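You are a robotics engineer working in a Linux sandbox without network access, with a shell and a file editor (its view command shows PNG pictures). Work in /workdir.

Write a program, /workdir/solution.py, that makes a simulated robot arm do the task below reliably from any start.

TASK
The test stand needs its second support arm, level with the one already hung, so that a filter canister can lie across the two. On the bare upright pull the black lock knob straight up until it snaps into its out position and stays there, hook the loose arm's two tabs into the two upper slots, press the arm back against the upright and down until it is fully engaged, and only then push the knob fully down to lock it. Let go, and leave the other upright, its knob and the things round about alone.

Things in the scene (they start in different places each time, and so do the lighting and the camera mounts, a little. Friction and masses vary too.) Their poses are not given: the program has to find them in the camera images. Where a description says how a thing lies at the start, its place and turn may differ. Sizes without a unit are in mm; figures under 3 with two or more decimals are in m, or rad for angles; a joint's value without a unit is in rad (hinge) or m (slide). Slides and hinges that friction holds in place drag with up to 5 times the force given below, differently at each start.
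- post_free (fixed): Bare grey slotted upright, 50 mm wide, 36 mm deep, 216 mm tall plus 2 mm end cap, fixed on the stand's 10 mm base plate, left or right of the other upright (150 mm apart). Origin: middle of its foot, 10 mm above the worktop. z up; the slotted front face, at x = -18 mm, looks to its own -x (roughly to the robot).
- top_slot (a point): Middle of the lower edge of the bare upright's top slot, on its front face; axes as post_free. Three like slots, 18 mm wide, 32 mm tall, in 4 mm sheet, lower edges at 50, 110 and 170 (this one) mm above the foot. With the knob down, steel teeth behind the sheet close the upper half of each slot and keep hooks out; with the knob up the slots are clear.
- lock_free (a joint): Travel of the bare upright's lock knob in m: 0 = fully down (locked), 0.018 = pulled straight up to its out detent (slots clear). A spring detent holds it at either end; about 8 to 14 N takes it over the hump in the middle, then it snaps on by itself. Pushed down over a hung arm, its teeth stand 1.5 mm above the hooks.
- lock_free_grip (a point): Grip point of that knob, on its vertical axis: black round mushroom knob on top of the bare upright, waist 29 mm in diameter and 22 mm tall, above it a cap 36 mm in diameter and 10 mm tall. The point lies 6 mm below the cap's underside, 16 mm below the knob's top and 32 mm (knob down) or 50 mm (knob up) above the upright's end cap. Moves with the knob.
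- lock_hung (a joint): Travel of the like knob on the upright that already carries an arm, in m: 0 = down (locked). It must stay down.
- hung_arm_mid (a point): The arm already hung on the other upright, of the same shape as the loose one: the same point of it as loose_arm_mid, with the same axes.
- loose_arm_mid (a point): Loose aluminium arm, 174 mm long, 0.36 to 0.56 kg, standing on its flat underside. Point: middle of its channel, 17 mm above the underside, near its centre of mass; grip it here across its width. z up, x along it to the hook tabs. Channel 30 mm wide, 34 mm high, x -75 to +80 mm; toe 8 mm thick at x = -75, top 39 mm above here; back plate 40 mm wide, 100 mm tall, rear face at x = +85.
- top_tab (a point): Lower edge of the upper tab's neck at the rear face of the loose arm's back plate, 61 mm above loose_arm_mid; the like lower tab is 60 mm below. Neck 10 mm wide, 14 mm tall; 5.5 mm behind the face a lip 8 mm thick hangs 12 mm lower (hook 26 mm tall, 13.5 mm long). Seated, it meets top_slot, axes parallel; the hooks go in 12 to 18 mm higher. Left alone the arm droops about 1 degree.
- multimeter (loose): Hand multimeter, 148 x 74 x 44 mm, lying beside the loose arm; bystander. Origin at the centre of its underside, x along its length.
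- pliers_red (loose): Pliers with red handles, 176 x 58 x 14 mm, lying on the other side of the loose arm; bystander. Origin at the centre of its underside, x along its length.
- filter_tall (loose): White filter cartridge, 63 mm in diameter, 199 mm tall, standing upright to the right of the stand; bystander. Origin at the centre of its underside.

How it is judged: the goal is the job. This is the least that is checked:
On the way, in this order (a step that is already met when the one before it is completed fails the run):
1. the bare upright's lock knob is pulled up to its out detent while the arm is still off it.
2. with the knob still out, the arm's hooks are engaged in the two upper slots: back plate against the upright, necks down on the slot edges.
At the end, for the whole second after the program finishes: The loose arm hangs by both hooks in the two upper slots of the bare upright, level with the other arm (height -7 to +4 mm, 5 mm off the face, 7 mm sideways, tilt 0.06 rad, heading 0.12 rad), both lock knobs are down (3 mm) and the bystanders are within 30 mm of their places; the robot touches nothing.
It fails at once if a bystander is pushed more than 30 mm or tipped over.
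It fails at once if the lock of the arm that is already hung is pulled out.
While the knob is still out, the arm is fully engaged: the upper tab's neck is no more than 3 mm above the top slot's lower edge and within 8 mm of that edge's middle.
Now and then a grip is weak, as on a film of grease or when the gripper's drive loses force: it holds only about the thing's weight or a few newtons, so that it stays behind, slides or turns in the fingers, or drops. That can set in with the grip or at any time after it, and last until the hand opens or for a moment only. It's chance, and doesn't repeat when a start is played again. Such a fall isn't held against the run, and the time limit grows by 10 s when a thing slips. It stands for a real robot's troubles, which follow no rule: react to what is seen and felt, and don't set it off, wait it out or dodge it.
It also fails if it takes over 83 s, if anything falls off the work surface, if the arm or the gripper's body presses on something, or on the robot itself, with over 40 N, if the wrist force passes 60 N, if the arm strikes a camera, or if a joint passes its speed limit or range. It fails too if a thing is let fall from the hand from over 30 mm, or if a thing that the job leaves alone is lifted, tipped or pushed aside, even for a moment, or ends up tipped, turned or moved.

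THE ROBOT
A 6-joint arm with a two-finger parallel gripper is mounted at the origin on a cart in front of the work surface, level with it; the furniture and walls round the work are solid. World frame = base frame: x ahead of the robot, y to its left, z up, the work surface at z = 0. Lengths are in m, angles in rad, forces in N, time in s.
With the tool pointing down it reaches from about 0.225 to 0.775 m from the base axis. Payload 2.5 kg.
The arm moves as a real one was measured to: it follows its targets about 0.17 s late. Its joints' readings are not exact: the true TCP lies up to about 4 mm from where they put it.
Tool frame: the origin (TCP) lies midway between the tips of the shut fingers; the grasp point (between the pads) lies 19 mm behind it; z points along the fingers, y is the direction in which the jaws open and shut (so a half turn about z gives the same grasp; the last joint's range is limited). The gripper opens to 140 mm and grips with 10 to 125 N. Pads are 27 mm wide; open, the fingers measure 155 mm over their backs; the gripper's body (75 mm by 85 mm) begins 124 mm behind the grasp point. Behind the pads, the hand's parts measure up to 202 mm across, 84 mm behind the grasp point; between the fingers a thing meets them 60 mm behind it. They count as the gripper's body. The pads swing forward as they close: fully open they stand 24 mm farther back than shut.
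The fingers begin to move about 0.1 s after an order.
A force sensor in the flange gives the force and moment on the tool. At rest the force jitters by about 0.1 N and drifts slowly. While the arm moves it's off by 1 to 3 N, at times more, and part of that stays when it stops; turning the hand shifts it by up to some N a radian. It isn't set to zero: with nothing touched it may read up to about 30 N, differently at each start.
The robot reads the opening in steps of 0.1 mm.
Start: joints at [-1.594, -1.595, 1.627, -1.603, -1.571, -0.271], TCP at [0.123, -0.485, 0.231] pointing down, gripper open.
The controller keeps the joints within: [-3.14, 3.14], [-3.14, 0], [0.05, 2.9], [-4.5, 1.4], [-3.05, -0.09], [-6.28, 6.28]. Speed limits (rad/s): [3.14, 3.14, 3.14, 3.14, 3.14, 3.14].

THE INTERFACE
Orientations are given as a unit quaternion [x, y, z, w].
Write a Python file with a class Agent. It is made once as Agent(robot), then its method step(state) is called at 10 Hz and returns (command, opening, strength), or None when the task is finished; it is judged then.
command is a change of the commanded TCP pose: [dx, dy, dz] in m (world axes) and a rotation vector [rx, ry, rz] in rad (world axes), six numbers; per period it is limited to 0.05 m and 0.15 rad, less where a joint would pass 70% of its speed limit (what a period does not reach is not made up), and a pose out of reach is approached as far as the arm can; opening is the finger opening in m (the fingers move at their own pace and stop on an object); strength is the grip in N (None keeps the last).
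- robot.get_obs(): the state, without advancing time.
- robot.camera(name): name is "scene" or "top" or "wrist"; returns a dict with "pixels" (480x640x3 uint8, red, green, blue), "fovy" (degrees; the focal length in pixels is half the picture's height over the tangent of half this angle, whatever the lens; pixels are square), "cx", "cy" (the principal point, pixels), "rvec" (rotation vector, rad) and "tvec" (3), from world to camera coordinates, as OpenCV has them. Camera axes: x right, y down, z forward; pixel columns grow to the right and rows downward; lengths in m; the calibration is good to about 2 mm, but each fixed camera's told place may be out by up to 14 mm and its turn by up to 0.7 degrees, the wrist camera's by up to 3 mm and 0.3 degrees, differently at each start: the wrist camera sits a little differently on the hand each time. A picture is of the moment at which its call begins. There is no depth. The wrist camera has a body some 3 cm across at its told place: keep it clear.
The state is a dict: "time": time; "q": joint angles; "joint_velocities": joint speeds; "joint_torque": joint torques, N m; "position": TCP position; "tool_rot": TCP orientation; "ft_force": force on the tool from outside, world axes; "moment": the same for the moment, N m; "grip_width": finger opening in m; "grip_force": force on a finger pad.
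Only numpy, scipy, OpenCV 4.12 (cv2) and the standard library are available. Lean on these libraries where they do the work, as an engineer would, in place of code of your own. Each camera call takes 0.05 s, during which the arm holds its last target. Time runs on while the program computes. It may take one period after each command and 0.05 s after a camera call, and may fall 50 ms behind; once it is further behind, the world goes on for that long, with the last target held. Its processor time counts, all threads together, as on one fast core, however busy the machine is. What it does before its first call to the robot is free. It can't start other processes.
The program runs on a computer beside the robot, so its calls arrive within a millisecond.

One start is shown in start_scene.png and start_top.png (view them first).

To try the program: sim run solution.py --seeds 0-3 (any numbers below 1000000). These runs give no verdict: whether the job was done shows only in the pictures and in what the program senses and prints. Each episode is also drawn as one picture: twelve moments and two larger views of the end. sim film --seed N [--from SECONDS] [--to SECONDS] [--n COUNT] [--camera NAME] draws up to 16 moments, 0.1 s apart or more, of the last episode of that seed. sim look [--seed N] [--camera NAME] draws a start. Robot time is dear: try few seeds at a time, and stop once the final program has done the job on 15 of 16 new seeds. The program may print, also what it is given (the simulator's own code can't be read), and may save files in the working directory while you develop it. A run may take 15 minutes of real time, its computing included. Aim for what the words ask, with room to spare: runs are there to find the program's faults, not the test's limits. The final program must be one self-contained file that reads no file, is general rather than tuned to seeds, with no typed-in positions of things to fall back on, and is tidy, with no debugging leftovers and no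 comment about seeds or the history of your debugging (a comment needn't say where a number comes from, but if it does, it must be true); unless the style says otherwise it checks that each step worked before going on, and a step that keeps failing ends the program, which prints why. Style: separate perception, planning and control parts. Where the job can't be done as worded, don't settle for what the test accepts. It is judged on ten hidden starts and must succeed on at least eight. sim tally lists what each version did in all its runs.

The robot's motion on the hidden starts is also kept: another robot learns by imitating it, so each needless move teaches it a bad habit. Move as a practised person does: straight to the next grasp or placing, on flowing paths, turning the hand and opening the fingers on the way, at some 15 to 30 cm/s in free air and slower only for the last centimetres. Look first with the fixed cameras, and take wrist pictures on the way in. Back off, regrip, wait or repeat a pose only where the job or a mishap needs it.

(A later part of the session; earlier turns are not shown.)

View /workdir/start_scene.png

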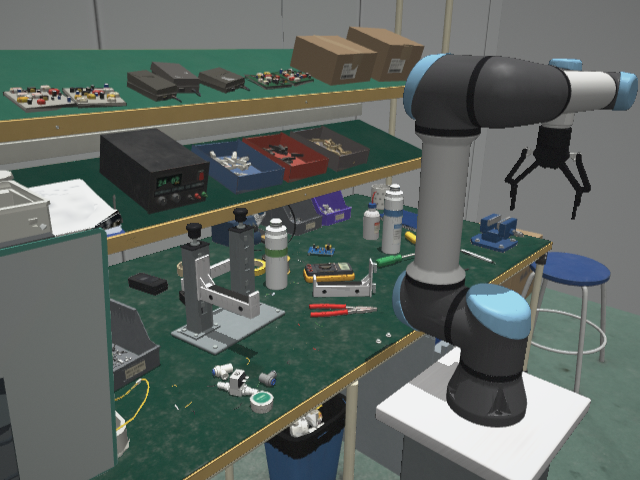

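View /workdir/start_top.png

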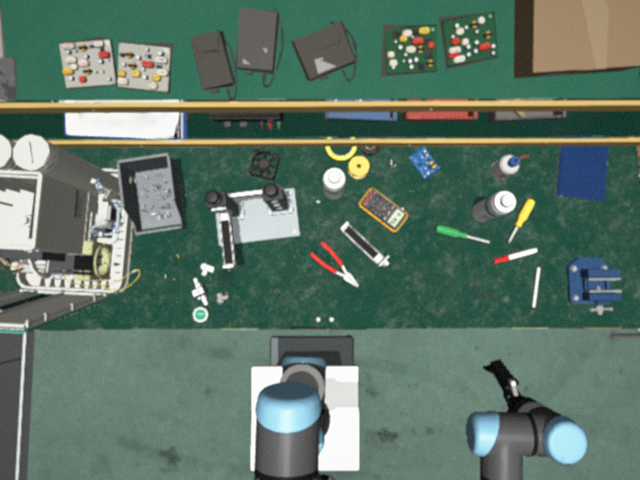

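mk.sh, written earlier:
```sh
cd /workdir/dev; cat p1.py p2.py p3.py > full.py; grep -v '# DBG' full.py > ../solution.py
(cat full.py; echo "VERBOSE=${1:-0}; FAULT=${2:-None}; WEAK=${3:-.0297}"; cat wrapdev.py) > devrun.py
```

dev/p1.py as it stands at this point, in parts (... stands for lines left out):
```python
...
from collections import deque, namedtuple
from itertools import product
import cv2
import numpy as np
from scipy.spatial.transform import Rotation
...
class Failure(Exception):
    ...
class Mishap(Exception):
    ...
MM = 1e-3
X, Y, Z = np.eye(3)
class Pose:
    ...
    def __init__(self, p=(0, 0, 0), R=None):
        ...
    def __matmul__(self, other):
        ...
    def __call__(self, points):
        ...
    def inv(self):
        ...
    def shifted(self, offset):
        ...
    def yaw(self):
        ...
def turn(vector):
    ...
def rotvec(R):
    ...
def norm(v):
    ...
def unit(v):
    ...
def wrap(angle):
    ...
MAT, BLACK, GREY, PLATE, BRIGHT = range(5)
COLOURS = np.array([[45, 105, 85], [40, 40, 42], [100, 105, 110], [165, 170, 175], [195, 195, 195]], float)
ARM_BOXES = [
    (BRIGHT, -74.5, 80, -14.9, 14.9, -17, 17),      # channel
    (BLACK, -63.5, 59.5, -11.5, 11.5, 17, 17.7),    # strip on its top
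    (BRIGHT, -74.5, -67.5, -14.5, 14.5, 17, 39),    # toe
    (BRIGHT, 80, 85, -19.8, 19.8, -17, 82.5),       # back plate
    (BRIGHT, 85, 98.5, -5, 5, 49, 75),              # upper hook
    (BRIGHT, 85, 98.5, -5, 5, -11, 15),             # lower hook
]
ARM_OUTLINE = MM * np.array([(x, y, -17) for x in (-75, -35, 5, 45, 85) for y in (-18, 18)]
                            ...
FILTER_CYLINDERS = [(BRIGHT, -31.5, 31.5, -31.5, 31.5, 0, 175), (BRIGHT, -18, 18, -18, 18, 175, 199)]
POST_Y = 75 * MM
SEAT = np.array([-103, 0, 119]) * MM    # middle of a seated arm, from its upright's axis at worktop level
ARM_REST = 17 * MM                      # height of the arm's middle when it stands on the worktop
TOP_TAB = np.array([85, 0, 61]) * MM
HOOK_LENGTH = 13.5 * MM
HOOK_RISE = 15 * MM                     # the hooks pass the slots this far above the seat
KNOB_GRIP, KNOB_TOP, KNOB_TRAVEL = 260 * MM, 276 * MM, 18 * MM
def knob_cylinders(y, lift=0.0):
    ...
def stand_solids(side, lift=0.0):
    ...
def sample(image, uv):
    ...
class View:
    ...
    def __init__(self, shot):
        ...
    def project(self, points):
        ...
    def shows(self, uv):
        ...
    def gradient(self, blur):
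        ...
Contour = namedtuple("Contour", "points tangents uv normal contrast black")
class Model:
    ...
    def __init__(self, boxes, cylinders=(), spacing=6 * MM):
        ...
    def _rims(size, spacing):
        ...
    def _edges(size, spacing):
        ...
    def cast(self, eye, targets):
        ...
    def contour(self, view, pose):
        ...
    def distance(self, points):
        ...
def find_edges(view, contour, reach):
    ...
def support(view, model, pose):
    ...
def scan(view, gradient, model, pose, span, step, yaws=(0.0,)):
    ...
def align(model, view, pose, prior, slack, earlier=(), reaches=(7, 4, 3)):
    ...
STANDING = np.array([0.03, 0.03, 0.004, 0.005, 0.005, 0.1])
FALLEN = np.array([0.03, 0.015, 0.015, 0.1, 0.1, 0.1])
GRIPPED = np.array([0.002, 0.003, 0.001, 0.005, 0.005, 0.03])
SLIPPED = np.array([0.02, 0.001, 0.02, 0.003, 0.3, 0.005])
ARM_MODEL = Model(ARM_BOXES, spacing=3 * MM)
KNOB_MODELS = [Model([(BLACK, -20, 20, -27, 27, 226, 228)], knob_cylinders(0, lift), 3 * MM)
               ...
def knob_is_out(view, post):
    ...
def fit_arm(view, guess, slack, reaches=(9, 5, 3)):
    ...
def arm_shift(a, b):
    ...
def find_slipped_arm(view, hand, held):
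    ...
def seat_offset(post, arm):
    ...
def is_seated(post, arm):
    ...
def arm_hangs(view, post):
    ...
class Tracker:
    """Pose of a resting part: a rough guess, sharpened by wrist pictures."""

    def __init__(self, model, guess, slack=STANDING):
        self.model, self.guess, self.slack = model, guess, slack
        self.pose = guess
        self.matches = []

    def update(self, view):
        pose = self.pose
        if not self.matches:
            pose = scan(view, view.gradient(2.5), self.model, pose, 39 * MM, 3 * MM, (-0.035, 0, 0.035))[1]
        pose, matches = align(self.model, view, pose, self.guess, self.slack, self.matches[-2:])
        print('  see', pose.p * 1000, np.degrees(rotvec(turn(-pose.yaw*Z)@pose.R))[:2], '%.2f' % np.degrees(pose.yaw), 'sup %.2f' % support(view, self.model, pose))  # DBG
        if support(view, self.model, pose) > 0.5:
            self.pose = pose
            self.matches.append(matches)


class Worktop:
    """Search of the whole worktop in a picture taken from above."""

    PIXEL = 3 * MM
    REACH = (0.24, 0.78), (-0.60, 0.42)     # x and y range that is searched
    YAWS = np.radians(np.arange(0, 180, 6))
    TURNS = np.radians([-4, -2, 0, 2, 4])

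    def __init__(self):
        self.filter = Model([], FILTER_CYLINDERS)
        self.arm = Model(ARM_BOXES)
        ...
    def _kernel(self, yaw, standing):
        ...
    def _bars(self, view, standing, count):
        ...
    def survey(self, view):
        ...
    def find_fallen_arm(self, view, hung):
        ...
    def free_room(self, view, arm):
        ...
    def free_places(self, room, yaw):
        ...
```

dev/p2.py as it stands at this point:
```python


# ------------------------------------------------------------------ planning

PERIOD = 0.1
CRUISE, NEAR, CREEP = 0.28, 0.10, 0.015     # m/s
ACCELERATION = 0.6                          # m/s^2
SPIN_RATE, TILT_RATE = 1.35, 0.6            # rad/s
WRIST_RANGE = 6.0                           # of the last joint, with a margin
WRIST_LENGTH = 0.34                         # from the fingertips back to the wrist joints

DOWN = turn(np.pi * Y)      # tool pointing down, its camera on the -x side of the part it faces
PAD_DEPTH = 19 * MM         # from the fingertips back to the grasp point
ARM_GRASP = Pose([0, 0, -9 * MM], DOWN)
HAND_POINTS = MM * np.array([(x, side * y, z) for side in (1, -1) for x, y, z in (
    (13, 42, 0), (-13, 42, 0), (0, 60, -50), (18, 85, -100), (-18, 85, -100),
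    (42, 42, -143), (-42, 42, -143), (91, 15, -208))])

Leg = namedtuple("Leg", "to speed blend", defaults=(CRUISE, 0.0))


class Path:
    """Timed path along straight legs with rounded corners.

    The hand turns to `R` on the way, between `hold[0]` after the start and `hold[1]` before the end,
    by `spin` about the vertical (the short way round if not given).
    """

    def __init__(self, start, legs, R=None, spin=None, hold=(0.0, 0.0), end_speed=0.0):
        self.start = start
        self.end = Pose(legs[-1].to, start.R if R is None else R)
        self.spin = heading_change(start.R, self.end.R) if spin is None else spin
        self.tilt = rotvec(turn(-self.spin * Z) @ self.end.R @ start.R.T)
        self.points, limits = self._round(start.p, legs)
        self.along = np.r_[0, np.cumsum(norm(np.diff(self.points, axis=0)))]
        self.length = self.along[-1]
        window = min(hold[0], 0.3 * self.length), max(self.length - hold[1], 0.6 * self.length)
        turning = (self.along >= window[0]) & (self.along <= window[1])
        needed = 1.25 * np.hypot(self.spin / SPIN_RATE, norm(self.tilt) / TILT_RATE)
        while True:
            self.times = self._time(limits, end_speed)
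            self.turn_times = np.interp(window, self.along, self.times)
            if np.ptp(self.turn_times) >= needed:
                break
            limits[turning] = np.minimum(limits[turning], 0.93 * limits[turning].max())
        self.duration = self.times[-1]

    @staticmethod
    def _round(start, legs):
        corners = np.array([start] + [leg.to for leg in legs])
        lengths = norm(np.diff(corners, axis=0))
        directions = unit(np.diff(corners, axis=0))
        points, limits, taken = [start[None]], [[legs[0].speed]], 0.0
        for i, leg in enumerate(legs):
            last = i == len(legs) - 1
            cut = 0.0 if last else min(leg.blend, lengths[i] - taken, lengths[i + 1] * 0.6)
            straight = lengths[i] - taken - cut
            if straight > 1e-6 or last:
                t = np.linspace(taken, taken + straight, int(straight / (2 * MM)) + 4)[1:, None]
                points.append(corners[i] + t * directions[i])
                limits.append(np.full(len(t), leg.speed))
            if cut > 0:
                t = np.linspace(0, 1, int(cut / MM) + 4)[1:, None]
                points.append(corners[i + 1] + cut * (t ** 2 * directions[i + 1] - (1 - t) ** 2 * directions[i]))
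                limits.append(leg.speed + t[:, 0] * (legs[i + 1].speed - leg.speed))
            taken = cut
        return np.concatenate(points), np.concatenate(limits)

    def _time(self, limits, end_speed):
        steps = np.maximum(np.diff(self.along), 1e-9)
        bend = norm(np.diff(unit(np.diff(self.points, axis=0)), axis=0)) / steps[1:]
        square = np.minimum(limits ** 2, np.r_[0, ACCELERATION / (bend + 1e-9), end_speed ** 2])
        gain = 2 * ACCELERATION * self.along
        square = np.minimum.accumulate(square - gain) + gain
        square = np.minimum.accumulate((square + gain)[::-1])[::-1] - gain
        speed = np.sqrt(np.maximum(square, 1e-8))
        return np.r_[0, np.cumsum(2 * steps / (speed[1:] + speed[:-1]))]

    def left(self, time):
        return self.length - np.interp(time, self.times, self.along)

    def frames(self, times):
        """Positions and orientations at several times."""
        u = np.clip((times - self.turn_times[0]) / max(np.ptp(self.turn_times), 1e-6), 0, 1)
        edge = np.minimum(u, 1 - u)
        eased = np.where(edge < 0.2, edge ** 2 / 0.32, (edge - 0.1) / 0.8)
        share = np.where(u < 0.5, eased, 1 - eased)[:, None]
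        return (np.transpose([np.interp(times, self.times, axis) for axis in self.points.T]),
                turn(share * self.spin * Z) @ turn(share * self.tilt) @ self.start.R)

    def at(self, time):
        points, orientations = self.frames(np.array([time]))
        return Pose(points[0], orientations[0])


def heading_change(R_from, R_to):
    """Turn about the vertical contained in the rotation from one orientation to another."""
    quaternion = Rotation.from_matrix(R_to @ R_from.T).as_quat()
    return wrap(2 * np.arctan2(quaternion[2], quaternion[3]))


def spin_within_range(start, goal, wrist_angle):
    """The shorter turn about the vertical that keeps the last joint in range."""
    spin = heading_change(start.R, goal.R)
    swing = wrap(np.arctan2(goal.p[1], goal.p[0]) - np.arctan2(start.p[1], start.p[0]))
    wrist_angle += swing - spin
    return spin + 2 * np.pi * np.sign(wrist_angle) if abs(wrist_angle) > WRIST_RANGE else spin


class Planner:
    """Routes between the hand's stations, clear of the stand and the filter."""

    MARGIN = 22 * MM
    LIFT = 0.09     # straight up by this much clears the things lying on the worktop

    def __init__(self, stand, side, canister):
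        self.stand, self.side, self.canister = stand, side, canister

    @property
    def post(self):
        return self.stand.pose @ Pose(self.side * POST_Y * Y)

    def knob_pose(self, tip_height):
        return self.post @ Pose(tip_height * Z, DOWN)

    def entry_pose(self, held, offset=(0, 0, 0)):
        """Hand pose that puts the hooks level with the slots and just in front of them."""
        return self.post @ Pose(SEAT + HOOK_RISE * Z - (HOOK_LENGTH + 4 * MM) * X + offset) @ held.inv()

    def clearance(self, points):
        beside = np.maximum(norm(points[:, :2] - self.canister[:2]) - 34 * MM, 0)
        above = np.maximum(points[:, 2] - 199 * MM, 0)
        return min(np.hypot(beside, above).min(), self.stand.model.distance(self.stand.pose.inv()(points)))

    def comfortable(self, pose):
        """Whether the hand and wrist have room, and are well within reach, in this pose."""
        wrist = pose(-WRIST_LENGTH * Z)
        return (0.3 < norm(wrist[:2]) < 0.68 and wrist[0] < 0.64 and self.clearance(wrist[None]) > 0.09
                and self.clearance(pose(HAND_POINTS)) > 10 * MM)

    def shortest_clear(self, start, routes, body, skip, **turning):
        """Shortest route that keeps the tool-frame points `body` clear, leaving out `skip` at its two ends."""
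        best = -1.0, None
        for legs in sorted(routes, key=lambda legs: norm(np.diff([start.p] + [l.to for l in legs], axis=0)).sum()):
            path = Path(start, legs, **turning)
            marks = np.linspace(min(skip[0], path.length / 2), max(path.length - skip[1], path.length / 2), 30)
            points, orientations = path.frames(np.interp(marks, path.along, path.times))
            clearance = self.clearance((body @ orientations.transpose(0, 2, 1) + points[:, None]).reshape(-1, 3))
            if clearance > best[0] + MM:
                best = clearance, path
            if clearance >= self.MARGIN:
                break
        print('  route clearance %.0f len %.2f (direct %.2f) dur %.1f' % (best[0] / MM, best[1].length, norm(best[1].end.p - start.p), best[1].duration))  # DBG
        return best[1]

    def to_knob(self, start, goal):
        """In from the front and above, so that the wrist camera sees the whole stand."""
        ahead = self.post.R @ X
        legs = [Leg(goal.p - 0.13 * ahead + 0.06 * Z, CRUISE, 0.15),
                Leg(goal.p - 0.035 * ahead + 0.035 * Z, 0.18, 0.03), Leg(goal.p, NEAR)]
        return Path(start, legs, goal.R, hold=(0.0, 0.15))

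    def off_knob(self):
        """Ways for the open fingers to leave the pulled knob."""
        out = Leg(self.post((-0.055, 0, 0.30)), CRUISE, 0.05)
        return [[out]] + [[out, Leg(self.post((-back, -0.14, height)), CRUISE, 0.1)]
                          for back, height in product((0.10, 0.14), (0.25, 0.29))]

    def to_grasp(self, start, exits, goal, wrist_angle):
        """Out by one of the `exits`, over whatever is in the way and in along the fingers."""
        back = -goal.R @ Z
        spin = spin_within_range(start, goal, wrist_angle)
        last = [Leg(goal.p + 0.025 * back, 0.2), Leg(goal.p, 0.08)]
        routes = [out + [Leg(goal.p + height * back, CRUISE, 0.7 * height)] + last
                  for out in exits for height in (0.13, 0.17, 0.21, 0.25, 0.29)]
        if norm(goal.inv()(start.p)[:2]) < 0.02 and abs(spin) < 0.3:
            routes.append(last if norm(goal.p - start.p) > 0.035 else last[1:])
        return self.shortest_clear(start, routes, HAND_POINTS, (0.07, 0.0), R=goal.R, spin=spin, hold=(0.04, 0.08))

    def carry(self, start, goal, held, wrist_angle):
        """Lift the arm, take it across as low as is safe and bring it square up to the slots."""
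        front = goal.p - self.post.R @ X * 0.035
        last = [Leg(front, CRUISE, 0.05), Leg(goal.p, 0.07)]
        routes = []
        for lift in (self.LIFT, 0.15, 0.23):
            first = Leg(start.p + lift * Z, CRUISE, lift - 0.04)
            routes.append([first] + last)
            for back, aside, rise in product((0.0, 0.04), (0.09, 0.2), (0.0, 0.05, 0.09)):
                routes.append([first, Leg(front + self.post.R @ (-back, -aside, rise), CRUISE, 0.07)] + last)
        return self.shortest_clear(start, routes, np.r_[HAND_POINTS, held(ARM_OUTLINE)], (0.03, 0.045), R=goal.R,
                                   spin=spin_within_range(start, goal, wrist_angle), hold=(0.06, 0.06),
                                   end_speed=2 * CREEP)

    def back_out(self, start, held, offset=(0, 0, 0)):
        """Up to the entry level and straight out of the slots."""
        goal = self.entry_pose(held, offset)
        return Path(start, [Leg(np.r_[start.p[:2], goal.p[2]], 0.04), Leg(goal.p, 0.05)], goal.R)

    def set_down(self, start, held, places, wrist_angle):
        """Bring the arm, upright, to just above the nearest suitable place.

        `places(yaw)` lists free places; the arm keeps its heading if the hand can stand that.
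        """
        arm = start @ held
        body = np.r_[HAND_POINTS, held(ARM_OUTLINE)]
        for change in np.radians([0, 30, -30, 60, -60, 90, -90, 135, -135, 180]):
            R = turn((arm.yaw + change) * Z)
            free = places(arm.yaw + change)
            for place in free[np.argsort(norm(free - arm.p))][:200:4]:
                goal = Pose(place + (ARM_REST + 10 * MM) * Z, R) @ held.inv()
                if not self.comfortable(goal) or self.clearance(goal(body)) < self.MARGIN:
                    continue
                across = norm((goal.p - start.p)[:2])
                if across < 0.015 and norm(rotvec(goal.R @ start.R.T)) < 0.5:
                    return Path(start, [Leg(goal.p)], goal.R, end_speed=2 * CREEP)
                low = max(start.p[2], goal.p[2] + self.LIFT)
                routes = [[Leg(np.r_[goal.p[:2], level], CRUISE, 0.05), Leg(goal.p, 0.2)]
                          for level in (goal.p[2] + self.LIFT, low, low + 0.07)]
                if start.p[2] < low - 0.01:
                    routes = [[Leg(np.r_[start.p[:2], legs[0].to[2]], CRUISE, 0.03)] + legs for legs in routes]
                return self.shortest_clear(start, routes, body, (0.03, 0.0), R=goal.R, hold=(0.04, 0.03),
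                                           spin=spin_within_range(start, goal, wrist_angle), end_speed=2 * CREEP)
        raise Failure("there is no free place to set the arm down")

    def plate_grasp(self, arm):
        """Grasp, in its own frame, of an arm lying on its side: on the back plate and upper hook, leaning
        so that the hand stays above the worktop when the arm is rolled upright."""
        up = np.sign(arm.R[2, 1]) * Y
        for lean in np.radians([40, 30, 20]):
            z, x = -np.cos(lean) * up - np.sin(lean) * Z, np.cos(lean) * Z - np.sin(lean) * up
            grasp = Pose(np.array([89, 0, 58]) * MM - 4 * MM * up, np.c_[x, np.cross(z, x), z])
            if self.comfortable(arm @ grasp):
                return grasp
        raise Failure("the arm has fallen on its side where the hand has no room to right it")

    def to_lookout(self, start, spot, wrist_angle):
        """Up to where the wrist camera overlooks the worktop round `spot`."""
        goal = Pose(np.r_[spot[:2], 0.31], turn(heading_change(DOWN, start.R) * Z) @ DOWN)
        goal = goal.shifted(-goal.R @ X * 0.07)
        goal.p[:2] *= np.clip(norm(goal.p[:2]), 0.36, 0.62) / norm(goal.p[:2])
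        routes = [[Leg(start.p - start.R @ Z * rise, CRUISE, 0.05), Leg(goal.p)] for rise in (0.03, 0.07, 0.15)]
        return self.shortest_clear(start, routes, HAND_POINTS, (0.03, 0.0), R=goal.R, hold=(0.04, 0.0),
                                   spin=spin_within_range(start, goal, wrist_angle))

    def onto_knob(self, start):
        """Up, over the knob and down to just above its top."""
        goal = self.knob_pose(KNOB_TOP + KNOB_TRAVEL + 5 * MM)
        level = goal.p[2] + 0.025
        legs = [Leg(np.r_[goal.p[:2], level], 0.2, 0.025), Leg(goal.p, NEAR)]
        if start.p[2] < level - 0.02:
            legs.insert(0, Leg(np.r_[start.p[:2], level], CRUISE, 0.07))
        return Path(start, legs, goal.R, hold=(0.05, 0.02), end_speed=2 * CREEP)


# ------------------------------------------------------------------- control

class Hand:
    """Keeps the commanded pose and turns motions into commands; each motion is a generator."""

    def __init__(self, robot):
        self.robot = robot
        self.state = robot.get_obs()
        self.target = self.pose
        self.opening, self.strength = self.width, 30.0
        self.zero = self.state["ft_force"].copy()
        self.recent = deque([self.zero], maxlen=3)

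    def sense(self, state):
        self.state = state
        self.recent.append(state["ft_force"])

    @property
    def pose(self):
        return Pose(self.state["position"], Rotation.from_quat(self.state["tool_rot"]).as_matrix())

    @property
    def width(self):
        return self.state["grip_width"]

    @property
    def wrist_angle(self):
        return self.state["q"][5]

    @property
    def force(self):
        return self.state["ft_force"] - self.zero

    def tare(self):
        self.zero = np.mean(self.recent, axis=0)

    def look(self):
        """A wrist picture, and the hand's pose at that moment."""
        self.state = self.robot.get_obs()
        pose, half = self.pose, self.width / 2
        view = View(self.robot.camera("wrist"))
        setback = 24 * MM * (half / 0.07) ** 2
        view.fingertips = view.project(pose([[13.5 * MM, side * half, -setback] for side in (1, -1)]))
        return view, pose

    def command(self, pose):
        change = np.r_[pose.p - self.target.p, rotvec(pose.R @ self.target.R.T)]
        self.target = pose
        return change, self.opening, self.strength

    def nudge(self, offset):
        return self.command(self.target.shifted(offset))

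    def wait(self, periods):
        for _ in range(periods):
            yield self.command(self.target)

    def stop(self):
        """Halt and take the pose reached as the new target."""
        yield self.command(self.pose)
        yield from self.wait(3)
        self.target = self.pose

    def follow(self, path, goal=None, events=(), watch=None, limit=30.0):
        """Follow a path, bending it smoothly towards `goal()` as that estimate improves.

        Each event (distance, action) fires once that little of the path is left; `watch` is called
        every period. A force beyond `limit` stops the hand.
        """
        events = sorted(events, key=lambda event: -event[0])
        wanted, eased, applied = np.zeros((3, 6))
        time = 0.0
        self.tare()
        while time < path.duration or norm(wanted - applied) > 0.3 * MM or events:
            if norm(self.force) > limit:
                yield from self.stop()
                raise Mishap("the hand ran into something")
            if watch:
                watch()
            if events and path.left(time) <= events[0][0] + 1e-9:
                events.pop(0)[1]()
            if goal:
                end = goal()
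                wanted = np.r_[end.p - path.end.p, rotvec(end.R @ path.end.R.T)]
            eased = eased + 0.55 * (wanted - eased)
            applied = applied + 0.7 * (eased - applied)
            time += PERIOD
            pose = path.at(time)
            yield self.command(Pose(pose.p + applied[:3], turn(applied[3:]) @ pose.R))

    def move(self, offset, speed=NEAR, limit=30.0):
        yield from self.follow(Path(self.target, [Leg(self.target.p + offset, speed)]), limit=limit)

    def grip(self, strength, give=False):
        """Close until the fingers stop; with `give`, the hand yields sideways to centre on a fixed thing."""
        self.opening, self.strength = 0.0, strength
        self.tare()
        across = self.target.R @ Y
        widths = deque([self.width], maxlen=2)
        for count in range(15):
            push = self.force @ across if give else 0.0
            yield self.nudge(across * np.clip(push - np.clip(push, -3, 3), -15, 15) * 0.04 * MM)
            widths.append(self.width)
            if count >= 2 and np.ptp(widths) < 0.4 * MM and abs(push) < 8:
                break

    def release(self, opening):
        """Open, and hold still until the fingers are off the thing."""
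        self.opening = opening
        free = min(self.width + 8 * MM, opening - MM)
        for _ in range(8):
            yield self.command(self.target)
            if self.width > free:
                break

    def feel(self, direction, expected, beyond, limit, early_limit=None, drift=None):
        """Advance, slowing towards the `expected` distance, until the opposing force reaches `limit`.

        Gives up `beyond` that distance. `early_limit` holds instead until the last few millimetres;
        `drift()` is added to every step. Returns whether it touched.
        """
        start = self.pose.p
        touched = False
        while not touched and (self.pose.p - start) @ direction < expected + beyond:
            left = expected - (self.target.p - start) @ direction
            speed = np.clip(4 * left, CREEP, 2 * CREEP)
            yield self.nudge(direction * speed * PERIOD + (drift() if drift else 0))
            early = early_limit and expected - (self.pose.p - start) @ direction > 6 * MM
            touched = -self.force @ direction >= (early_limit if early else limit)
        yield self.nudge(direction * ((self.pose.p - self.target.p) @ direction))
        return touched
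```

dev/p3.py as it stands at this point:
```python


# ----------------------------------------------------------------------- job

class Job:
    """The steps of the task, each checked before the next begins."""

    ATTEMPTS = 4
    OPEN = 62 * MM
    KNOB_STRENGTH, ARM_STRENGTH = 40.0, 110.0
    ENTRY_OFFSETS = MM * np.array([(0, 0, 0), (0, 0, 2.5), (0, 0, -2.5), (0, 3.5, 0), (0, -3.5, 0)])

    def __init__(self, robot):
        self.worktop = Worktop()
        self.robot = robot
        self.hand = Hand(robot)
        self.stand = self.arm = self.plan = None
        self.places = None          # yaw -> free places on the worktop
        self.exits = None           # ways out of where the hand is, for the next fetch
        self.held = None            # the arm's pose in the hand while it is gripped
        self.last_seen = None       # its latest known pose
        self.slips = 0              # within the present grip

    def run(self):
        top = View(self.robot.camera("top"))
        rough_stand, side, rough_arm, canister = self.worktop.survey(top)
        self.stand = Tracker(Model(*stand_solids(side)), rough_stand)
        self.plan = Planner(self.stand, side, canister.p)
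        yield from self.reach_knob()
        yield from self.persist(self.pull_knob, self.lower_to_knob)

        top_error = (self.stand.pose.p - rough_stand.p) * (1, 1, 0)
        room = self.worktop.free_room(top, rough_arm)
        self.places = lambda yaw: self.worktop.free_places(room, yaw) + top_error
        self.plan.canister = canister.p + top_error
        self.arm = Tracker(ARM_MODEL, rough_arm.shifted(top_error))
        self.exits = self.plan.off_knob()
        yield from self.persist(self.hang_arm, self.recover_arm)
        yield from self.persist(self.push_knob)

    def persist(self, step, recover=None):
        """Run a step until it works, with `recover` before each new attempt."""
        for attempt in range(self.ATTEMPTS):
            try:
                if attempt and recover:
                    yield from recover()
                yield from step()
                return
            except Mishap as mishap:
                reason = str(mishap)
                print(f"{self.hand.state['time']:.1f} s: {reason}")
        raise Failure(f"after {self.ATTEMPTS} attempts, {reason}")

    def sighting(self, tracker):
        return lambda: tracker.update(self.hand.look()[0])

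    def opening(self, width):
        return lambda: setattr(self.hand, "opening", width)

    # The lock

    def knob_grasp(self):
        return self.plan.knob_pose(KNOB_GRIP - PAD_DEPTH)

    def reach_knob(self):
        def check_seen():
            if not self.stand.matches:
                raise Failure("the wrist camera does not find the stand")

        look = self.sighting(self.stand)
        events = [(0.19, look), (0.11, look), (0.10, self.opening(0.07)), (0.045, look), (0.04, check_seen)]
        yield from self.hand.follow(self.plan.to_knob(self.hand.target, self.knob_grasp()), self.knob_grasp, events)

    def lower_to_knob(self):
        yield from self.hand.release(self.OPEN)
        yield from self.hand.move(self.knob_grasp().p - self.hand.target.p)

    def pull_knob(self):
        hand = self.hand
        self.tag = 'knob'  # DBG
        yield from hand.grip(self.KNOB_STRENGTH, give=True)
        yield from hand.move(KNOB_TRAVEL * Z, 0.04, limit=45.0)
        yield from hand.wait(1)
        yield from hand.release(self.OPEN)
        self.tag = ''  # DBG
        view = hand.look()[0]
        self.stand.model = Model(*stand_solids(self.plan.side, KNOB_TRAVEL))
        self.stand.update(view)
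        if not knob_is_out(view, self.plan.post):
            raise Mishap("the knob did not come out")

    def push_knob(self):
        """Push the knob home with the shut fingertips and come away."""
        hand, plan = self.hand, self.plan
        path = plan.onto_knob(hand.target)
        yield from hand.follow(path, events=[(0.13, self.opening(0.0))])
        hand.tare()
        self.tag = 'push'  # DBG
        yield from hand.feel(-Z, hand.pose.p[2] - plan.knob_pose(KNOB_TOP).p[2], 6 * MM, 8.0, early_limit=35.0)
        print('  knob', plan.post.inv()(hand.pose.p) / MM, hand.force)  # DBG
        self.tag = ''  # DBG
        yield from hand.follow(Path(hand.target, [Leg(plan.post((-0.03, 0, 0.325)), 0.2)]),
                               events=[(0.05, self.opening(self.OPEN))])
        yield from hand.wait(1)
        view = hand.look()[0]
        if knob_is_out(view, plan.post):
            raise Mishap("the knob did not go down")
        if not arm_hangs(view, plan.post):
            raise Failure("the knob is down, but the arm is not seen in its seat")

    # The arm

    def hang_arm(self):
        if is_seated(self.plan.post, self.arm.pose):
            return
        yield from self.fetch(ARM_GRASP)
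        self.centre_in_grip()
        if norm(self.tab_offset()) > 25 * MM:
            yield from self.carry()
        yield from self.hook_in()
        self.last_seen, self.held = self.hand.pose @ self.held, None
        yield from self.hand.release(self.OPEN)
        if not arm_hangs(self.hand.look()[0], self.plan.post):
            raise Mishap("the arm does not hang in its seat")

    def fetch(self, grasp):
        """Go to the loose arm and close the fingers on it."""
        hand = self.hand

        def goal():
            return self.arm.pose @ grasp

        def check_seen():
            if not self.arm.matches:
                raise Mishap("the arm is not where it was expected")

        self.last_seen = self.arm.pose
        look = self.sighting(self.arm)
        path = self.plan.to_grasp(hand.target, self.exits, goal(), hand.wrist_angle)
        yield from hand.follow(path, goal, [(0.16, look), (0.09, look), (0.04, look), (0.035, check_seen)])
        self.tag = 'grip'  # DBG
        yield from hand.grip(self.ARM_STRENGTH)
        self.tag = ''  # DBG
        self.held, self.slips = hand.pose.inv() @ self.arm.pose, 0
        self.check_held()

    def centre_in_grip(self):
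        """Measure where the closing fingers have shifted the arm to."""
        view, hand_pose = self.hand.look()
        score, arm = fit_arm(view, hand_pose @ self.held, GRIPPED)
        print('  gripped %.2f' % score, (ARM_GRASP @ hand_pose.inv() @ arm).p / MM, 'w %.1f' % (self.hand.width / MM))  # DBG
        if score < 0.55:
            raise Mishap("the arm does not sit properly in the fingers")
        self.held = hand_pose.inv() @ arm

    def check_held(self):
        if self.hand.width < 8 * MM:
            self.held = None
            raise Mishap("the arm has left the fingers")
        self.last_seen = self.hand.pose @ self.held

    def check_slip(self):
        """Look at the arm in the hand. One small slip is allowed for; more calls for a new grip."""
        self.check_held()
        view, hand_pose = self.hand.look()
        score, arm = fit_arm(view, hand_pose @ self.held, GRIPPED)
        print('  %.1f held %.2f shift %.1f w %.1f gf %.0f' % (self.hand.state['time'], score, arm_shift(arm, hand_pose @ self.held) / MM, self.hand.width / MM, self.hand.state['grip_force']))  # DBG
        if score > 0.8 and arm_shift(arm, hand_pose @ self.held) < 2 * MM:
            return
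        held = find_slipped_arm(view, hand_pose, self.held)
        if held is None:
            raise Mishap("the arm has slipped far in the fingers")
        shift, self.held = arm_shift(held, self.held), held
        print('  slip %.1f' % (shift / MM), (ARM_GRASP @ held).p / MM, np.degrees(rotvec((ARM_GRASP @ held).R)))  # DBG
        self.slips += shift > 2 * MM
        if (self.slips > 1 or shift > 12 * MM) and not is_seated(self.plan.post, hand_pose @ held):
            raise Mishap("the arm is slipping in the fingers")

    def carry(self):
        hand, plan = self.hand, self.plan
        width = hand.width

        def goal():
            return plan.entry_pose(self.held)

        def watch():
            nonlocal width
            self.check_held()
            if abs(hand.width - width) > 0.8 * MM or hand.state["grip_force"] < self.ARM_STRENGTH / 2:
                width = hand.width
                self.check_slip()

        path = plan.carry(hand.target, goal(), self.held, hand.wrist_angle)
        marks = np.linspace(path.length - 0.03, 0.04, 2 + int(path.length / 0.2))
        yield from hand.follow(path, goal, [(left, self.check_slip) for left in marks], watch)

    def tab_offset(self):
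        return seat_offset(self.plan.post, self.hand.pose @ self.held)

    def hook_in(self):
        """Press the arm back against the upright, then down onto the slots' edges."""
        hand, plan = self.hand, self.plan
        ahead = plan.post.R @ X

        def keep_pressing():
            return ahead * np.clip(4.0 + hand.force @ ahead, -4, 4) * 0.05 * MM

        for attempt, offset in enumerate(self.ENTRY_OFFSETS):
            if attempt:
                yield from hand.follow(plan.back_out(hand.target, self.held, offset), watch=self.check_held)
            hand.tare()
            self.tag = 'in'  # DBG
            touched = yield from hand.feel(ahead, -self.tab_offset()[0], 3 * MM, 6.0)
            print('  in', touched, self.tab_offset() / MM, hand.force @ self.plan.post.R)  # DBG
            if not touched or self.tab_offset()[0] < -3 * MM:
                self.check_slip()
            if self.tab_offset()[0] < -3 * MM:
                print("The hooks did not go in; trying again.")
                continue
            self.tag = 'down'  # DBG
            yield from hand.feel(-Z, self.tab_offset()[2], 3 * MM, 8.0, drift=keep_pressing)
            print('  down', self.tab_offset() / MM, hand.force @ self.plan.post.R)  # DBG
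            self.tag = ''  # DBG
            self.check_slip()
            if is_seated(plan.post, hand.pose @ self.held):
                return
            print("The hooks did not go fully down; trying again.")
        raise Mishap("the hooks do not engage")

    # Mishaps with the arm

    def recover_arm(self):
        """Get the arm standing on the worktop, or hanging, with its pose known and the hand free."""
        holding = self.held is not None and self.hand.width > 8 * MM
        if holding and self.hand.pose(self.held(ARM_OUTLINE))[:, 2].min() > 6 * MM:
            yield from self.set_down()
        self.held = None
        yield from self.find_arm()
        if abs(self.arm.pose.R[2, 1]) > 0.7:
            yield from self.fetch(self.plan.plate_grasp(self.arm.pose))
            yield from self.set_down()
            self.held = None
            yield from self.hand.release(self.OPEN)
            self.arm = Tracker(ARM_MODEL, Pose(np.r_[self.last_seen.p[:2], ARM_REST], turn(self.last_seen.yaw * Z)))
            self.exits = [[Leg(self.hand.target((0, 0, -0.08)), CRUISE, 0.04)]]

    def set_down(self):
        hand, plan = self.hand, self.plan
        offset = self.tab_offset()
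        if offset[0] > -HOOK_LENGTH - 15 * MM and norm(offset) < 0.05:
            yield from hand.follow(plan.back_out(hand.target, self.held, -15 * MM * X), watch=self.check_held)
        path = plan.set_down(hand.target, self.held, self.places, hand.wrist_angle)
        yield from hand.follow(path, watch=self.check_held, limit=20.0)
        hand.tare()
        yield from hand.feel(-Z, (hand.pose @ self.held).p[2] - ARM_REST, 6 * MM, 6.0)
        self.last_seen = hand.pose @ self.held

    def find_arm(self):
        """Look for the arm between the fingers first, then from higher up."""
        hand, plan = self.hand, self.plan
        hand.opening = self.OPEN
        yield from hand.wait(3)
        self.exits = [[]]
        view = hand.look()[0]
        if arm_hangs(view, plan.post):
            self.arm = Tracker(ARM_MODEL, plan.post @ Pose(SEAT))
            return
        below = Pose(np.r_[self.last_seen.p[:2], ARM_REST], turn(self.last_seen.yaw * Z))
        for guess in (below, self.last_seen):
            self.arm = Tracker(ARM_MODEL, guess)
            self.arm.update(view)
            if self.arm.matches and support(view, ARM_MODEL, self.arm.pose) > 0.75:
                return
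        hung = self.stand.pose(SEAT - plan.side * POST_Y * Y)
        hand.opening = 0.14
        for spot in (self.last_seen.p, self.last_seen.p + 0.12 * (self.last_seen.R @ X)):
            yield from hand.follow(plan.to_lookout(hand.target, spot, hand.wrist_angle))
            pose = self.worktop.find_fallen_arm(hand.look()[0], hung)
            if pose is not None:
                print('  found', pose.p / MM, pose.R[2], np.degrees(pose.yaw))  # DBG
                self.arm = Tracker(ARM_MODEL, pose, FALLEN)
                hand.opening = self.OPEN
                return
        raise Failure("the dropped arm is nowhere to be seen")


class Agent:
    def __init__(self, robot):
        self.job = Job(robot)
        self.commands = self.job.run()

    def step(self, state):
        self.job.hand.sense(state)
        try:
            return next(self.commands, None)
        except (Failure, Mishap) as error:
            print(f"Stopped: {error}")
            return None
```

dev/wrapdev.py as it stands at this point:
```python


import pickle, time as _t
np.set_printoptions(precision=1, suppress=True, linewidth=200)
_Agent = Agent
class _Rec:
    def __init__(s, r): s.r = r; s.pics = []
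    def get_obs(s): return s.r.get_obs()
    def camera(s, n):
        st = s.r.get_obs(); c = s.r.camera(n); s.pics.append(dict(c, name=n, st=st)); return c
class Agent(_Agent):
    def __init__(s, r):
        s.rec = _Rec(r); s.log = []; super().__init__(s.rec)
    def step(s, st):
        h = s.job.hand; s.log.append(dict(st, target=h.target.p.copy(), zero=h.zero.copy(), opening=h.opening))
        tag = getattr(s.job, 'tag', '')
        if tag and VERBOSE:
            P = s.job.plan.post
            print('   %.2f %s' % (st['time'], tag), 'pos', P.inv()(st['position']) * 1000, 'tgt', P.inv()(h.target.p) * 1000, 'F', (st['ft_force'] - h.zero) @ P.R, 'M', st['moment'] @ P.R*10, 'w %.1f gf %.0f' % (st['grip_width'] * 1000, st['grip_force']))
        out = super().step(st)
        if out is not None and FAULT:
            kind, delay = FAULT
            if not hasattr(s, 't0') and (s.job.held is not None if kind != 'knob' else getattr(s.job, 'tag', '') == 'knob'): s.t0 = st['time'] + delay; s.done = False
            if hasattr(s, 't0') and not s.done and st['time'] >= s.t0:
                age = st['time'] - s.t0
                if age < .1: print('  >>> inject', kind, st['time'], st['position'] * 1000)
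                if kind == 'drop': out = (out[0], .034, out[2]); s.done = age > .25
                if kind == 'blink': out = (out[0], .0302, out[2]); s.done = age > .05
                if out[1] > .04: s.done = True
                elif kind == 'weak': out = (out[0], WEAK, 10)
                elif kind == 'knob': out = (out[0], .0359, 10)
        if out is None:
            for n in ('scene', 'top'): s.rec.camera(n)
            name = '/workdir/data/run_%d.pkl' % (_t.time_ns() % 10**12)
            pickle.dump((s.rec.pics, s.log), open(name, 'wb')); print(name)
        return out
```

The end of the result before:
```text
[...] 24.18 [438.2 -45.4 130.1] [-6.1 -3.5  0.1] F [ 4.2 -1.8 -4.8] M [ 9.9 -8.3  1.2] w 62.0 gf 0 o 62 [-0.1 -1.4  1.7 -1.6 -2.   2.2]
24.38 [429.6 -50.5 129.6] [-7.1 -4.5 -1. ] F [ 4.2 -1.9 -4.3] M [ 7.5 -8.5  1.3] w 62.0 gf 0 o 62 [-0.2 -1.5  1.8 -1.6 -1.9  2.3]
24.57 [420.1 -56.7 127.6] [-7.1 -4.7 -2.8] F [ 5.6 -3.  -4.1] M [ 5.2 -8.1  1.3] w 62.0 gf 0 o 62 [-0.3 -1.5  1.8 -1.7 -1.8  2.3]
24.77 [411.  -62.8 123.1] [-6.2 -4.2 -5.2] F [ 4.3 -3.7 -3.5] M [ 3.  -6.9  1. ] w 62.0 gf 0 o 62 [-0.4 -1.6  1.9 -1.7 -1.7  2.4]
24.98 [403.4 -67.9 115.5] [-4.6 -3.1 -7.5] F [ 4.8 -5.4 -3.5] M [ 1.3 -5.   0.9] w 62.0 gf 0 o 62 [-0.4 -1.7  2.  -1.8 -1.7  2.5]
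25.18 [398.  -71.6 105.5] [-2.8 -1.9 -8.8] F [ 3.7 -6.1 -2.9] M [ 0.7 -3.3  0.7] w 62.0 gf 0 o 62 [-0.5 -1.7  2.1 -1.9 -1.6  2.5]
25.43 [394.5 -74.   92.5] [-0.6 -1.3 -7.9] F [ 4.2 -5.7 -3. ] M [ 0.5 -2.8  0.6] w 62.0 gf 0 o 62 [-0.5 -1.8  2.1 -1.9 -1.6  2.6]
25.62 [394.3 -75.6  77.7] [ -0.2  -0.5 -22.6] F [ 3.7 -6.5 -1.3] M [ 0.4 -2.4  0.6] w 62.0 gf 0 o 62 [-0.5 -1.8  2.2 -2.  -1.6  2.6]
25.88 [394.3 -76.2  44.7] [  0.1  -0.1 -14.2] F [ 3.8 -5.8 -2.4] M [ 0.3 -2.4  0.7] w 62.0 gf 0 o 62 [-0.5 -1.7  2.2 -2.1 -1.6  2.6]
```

```bash
cd /workdir/dev; python - <<'E'
s=open('p1.py').read()
a=s.index("    def update(self, view):");b=s.index("class Worktop")
s=s[:a]+'''    def update(self, view):
        """Refine the pose; search afresh round it in the first picture and whenever the fit is poor."""
        fits = [self._fit(view, self.pose, self.matches[-2:])] if self.matches else []
        if not fits or fits[0][0] < 0.8:
            found = scan(view, view.gradient(2.5), self.model, self.pose, 39 * MM, 3 * MM, (-0.035, 0, 0.035))[1]
            fits.append(self._fit(view, found, []))
        score, pose, matches = max(fits, key=lambda fit: fit[0] + 0.05 * (len(fit[2]) > 1))
        print('  see', pose.p * 1000, np.degrees(rotvec(turn(-pose.yaw*Z)@pose.R))[:2], '%.2f' % np.degrees(pose.yaw), ['%.2f' % f[0] for f in fits])  # DBG
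        if score > 0.5:
            self.pose, self.matches = pose, matches

    def _fit(self, view, start, earlier):
        pose, matches = align(self.model, view, start, self.guess, self.slack, earlier)
        return support(view, self.model, pose), pose, earlier + [matches]


'''+s[b:]
open('p1.py','w').write(s)

s=open('p2.py').read()
a=s.index("    def plate_grasp(");b=s.index("    def to_lookout(")
s=s[:a]+'''    def righting_grasp(self, arm):
        """Grasp of an arm that lies on its side: on the back plate and upper hook, or else on the toe.

        The hand leans so that it stays above the worktop when the arm is rolled upright.
        """
        up = np.sign(arm.R[2, 1]) * Y
        for lean, (spot, width) in product(np.radians([40, 30, 20]), (((89, 0, 58), 19), ((-71, 0, 30), 8))):
            z, x = -np.cos(lean) * up - np.sin(lean) * Z, np.cos(lean) * Z - np.sin(lean) * up
            grasp = Pose((spot - 3 * up) * MM, np.c_[x, np.cross(z, x), z])
            if self.comfortable(arm @ grasp):
                return Grasp(grasp, width * MM)
        raise Failure("the arm has fallen on its side where the hand has no room to right it")

'''+s[b:]
s=s.replace("ARM_GRASP = Pose([0, 0, -9 * MM], DOWN)\n","")
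s=s.replace('''defaults=(CRUISE, 0.0))
''','''defaults=(CRUISE, 0.0))
Grasp = namedtuple("Grasp", "pose width")      # the hand's pose in the arm's frame, and the width gripped

MIDDLE_GRASP = Grasp(Pose(-9 * MM * Z, DOWN), 30 * MM)      # fingertips 8 mm above the underside
''')
s=s.replace('''        self.recent.append(state["ft_force"])
''','''        self.recent.append(state["ft_force"])
        self.trend += 0.1 * (state["ft_force"] - self.trend)
''')
s=s.replace('''        self.recent = deque(''','''        self.trend = self.zero.copy()
        self.recent = deque(''')
s=s.replace('''        time = 0.0
        self.tare()
''','''        time = 0.0
''').replace("if norm(self.force) > limit:",'if norm(self.state["ft_force"] - self.trend) > limit:').replace("limit=30.0","limit=25.0").replace("A force beyond `limit` stops","A sudden force beyond `limit` stops")
s=s.replace('''        yield from self.wait(3)
        self.target = self.pose
''','''        yield from self.wait(3)
        self.target = self.pose
        self.trend = self.state["ft_force"].copy()
''')
open('p2.py','w').write(s)

s=open('p3.py').read()
s=s.replace("ATTEMPTS = 4","ATTEMPTS = 6").replace("self.fetch(ARM_GRASP)","self.fetch(MIDDLE_GRASP)").replace("(ARM_GRASP @","(MIDDLE_GRASP.pose @").replace("plate_grasp","righting_grasp")
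s=s.replace("return self.arm.pose @ grasp\n","return self.arm.pose @ grasp.pose\n")
s=s.replace('''        yield from hand.follow(path, goal, [(0.16, look), (0.09, look), (0.04, look), (0.035, check_seen)])
''','''        marks = {min(left, path.length) for left in (0.16, 0.09, 0.04)}
        events = [(left, look) for left in marks] + [(min(marks) - MM, check_seen)]
        yield from hand.follow(path, goal, events + [(0.02, self.opening(grasp.width + 20 * MM))])
''')
s=s.replace("if self.hand.width < 8 * MM:","if self.hand.width < self.EMPTY:").replace("self.hand.width > 8 * MM","self.hand.width >= self.EMPTY")
s=s.replace("    OPEN = 62 * MM\n","    OPEN, EMPTY = 62 * MM, 0.8 * MM\n")
s=s.replace('''        width = hand.width

''','''        width, weak_periods = hand.width, 0

''').replace('''            nonlocal width
            self.check_held()
            if abs(hand.width - width) > 0.8 * MM or hand.state["grip_force"] < self.ARM_STRENGTH / 2:
                width = hand.width
                self.check_slip()
''','''            nonlocal width, weak_periods
            self.check_held()
            weak_periods = weak_periods + 1 if hand.state["grip_force"] < self.ARM_STRENGTH / 2 else 0
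            if weak_periods or abs(hand.width - width) > 0.8 * MM:
                width = hand.width
                self.check_slip()
            if weak_periods >= 2:
                raise Mishap("the grip has gone weak")
''').replace("watch=self.check_held, limit=20.0)","watch=self.check_held, limit=18.0)")
open('p3.py','w').write(s)
s=open('p2.py').read()
s=s.replace("if events and path.left(time) <= events[0][0] + 1e-9:","if events and path.left(time) <= max(events[0][0], 0) + 1e-9:")
open('p2.py','w').write(s)
s=open('wrapdev.py').read()
s=s.replace("if age < .1: print('  >>> inject'","if not hasattr(s,'said'): s.said=1; print('  >>> inject'")
open('wrapdev.py','w').write(s)
E
sed -i 's/ARM_GRASP/MIDDLE_GRASP.pose/g' t_*.py; sh mk.sh 0 "('drop',2.3)"; python -m pyflakes full.py 2>/dev/null; python -c "import full"; cd ..; sim run dev/devrun.py --seeds 12-15 | grep -v 'held 1.00\|knob supp'
```

```text
seed 12: ran (23.85 s, 0.35 s of it while the program computed)
  peaks (forces smoothed over 0.04 s; joint_speed as a share of its limit): {'wrist_N': 28.42, 'joint_speed': 0.51}
  printed:
      see [622.4  25.2   1.3] [ 0.1 -0.6] 2.91 ['0.91']
      see [621.3  25.    2. ] [ 0.  -0.5] 2.81 ['0.91']
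      see [620.4  25.4   2.1] [ 0.  -0.3] 2.79 ['0.92']
      see [620.2  25.5   1.9] [ 0.  -0.3] 2.82 ['0.86']
      route clearance 26 len 0.59 (direct 0.48) dur 3.0
      see [ 436.2 -269.8   16.7] [-0.  0.] -40.30 ['0.95']
      see [ 436.7 -269.6   18.8] [ 0.1 -0.1] -40.25 ['1.00']
      see [ 436.6 -269.5   19.3] [ 0.1 -0.1] -40.27 ['0.99']
      gripped 1.00 [ 0.1 -0.8 -1.1] w 25.3
      route clearance 32 len 0.54 (direct 0.39) dur 2.6
      >>> inject drop 11.375 [462.2  57.9 160.9]
      11.6 held 0.00 shift 1.9 w 34.0 gf 0
    11.6 s: the arm has slipped far in the fingers
      route clearance 23 len 0.17 (direct 0.14) dur 1.1
    12.3 s: the arm has left the fingers
      hangs? 0.00 [ 1.2 -2.1  0.2] [ 0.   0.  -0.2]
      see [457.7  77.8  18.8] [-0.3 -0. ] -2.49 ['0.81']
      route clearance 34 len 0.18 (direct 0.13) dur 1.5
      see [458.3  77.5  18.9] [-0.1 -0. ] -2.36 ['0.80']
      see [419.1  79.5  20.9] [0. 0.] -2.14 ['0.55', '0.70']
      see [425.1  79.2  20.7] [ 0.  -0.2] -2.12 ['0.69', '0.84']
      gripped 1.00 [-0.2 -0.8 -0.5] w 25.4
      route clearance 23 len 0.16 (direct 0.14) dur 1.3
      in True [-0.3  0.1 13.4] [-16.4  -0.5   2.5]
      down [-1.   0.  -0.4] [-15.7   0.8  26.7]
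      hangs? 1.00 [-1.4 -0.1  0.8] [-0.  -0.2 -0.1]
      knob [ -0.   -0.  274.6] [-6.5 -0.4 18.7]
      hangs? 1.00 [-0.7  0.6 -0.3] [ 0.  -0.1  0. ]
    /workdir/data/run_968450486010.pkl
seed 13: ran (25.84 s, 0.49 s of it while the program computed)
  peaks (forces smoothed over 0.04 s; joint_speed as a share of its limit): {'wrist_N': 25.39, 'joint_speed': 0.54}
  printed:
      see [608.  127.1   1.8] [ 0.4 -0.3] -6.19 ['0.90']
      see [607.7 127.4   1.3] [ 0.4 -0.3] -6.19 ['0.89']
      see [606.9 127.5   1.7] [ 0.4 -0.1] -6.16 ['0.86']
      see [606.7 127.7   1.6] [ 0.4 -0. ] -6.16 ['0.82']
      route clearance 26 len 0.48 (direct 0.38) dur 2.6
      see [ 447.1 -190.5   17.7] [ 0.1 -0.1] -12.48 ['0.96']
      see [ 447.4 -190.8   18.4] [ 0.3 -0.1] -12.46 ['0.98']
      see [ 447.6 -191.1   18.5] [ 0.3 -0.1] -12.47 ['0.97']
      gripped 1.00 [ 0.3  1.2 -1.3] w 25.4
      route clearance 35 len 0.36 (direct 0.28) dur 2.1
      >>> inject drop 10.9083 [468.4  64.6 127. ]
      in False [ 4.5 -0.  15. ] [ 0.  -1.2  3.4]
    12.1 s: the arm has left the fingers
      hangs? 0.04 [-1.9  1.1  0. ] [ 0. -0.  1.]
      see [464.9  54.6  21. ] [-0. -0.] -6.43 ['0.11']
      see [487.4  57.1 130. ] [0.4 0.1] -7.78 ['0.10']
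      route clearance 47 len 0.19 (direct 0.19) dur 1.1
      fallen ['0.81', '0.74', '0.58', '0.75', '0.41']
      found [437.2  98.8  15. ] [ 0. -0.  1.] 16.912359725955067
      route clearance 23 len 0.33 (direct 0.32) dur 1.9
      see [438.4  96.5  25.9] [-2.7 -0.4] 16.65 ['0.75']
      see [438.5  96.6  23.7] [-1.2 -4.4] 16.64 ['0.79', '0.80']
      see [438.6  96.4  23.4] [-1.2 -4.6] 16.65 ['0.80', '0.80']
      gripped 1.00 [ 0.2  1.2 -0.8] w 25.4
      route clearance 26 len 0.15 (direct 0.12) dur 1.5
      in True [ 1.2  0.1 13.4] [-17.2  -0.9   2.9]
      down [ 0.4 -0.  -1. ] [-15.9  -0.6  18.8]
      hangs? 1.00 [-0.7 -0.1  0.9] [-0.  -0.1  0. ]
      knob [  0.1  -0.2 275.4] [-5.1  0.6 15.1]
      hangs? 1.00 [-0.8  1.5 -0.3] [ 0.1 -0.1  0. ]
    /workdir/data/run_974735125775.pkl
seed 14: ran (17.66 s, 0.81 s of it while the program computed)
  peaks (forces smoothed over 0.04 s; joint_speed as a share of its limit): {'wrist_N': 22.99, 'joint_speed': 0.55}
  printed:
      see [563.4 128.1  -0.5] [ 0.1 -0.3] -9.00 ['0.88']
      see [562.5 128.1   0.4] [ 0.1 -0.3] -9.07 ['0.90']
      see [562.3 128.2   0.3] [ 0.1 -0.1] -9.07 ['0.92']
      see [562.1 128.3  -0.1] [ 0. -0.] -9.01 ['0.84']
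      route clearance 23 len 0.66 (direct 0.54) dur 3.3
      see [ 426.2 -250.2   15.9] [-0.2 -0.1] 30.47 ['0.98']
      see [ 426.3 -250.    17.3] [-0.1 -0.2] 30.56 ['1.00']
      see [ 426.3 -250.    18.4] [-0.  -0.2] 30.56 ['0.98']
      gripped 1.00 [-0.1  0.2 -1.3] w 25.4
      route clearance 35 len 0.67 (direct 0.49) dur 3.1
      >>> inject drop 12.0417 [375.8 102.9 206.4]
      12.2 held 0.54 shift 2.4 w 34.0 gf 0
      slip 22.6 [ -1.2   0.  -23.8] [ 0.1 -0.2  0. ]
    12.2 s: the arm is slipping in the fingers
      route clearance 27 len 0.15 (direct 0.14) dur 1.0
    12.8 s: the arm has left the fingers
      hangs? 0.00 [-1.  0.  0.] [0. 0. 0.]
      see [354.8 159.8  15.1] [-0.  0.] -8.72 ['0.12']
      see [398.9 219.2 148.8] [ 0. -0.] -9.06 ['0.24']
      route clearance 42 len 0.21 (direct 0.21) dur 1.2
      fallen ['0.46', '0.40', '0.38', '0.38', '0.44']
      route clearance 20 len 0.14 (direct 0.12) dur 1.1
      fallen ['0.33', '0.25', '0.28', '0.26', '0.22']
    Stopped: the dropped arm is nowhere to be seen
    /workdir/data/run_960668278943.pkl
seed 15: ran (52.83 s, 1.02 s of it while the program computed)
  peaks (forces smoothed over 0.04 s; joint_speed as a share of its limit): {'wrist_N': 24.39, 'joint_speed': 0.54}
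  printed:
      see [609.5 113.2   3.5] [ 0.3 -0.6] -11.67 ['0.53']
      see [609.4 112.    2.4] [ 0.2 -0.7] -11.52 ['0.79', '0.80']
      see [608.4 111.3   1.8] [ 0.1 -0.5] -11.57 ['0.84']
      see [606.8 111.6   1.8] [ 0.1 -0.4] -11.55 ['0.83']
      route clearance 24 len 0.72 (direct 0.60) dur 4.0
      see [ 392.3 -300.1   16.3] [-0.1  0.1] 172.60 ['0.73']
      see [ 395.  -297.    17.2] [-0.4 -0. ] 174.01 ['0.91']
      see [ 395.7 -296.5   17.3] [-0.2  0.1] 174.17 ['0.95']
      gripped 1.00 [-0.1 -3.2 -0.1] w 25.6
      route clearance 31 len 0.69 (direct 0.53) dur 4.0
      >>> inject drop 13.3917 [426.  -60.2 189.7]
      13.6 held 0.65 shift 2.0 w 34.0 gf 0
      slip 15.9 [  0.5  -3.8 -14.3] [-0.1 -1.5  0. ]
    13.6 s: the arm is slipping in the fingers
      route clearance 12 len 0.27 (direct 0.17) dur 1.9
    14.1 s: the arm has left the fingers
      hangs? 0.50 [-3.3 -1.1 -0.3] [0. 0. 0.]
      see [452.1 -33.8  13.2] [0. 0.] -66.24 ['0.14']
      see [428.8  -4.  213.1] [-0.1 -1.6] -70.64 ['0.08']
      route clearance 98 len 0.09 (direct 0.09) dur 0.8
      fallen ['0.96', '0.54', '0.41', '0.61', '0.52']
      found [375.1  31.5  18.7] [0. 1. 0.] -52.559764587043496
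      route clearance 115 len 0.32 (direct 0.30) dur 3.1
      see [376.9  30.3  18.3] [90.3 -1.2] -51.53 ['0.74']
      see [379.1  30.1  17.2] [85.3 -1.4] -52.21 ['0.71', '0.73']
      see [380.7  31.3  18. ] [89.2 -1.4] -52.23 ['0.76', '0.81']
      route clearance 19 len 0.60 (direct 0.25) dur 4.1
    20.3 s: the arm has left the fingers
      hangs? 0.00 [-1.  0.  0.] [0. 0. 0.]
      see [393.1  44.6  19. ] [-0.  0.] -53.84 ['0.22']
      see [387.5  23.1  19.4] [89.2 -0.9] -52.20 ['0.69']
      route clearance 56 len 0.29 (direct 0.28) dur 1.5
      fallen ['0.75', '0.63', '0.55', '0.54', '0.61']
      found [386.2  24.2  18.1] [0. 1. 0.] -52.20892086986727
      route clearance 88 len 0.41 (direct 0.33) dur 2.6
      see [386.8  19.9  19.9] [87.3 -2.1] -52.54 ['0.70']
      see [388.3  20.9  19.1] [89.8 -1.4] -52.25 ['0.75', '0.76']
      see [388.7  22.   18.7] [89.9 -1.3] -52.16 ['0.86']
      route clearance 30 len 0.46 (direct 0.26) dur 4.0
    26.3 s: the arm has left the fingers
      hangs? 0.00 [-1.  0.  0.] [0. 0. 0.]
      see [428.2  13.6  14.9] [-0. -0.] -50.99 ['0.20']
      see [400.6  17.6  52.5] [89.9 -0.2] -52.27 ['0.27']
      route clearance 60 len 0.30 (direct 0.29) dur 1.9
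      fallen ['0.75', '0.60', '0.45', '0.49', '0.48']
      found [389.6  12.1  19. ] [0. 1. 0.] -52.10314285749523
      route clearance 90 len 0.41 (direct 0.34) dur 2.6
      see [390.2   7.8  20. ] [87.2 -2.1] -52.50 ['0.69']
      see [391.7   8.7  19.2] [89.8 -1.4] -52.12 ['0.79', '0.79']
      see [392.2   9.8  18.9] [90.  -1.3] -52.03 ['0.89']
      route clearance 30 len 0.45 (direct 0.24) dur 4.2
      route clearance 70 len 0.27 (direct 0.11) dur 3.6
      see [ 321.6 -259.4   16.6] [ 0.1 -0.1] -51.52 ['0.97']
      see [ 319.  -260.7   16.4] [ 0.1 -0.2] -51.25 ['0.94']
      see [ 318.1 -259.7   16.7] [ 0.1 -0. ] -50.96 ['0.95']
      gripped 0.77 [ 0.  -3.1 -0.4] w 25.6
      route clearance 23 len 0.65 (direct 0.52) dur 3.1
      in True [ 0.   0.  13.6] [-11.   -0.5   2.1]
      down [-0.7  0.1 -2.4] [-18.   -3.9  22.5]
      47.1 held 0.73 shift 0.7 w 25.5 gf 110
      slip 3.8 [-0.6 -3.3  2.9] [ 0.  -0.3  0.1]
      hangs? 1.00 [-1.8 -0.6  1.1] [-0.  -0.2  0. ]
      knob [ -0.1   0.  274.7] [-6.6 -0.5 19.2]
      hangs? 1.00 [-0.8  0.2 -0.2] [ 0.  -0.1 -0. ]
    /workdir/data/run_59035820601.pkl
seed 12 drawn, picture: /workdir/pics/film_52_12.png
seed 13 drawn, picture: /workdir/pics/film_52_13.png
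seed 14 drawn, picture: /workdir/pics/film_52_14.png
seed 15 drawn, picture: /workdir/pics/film_52_15.png
4 run
```

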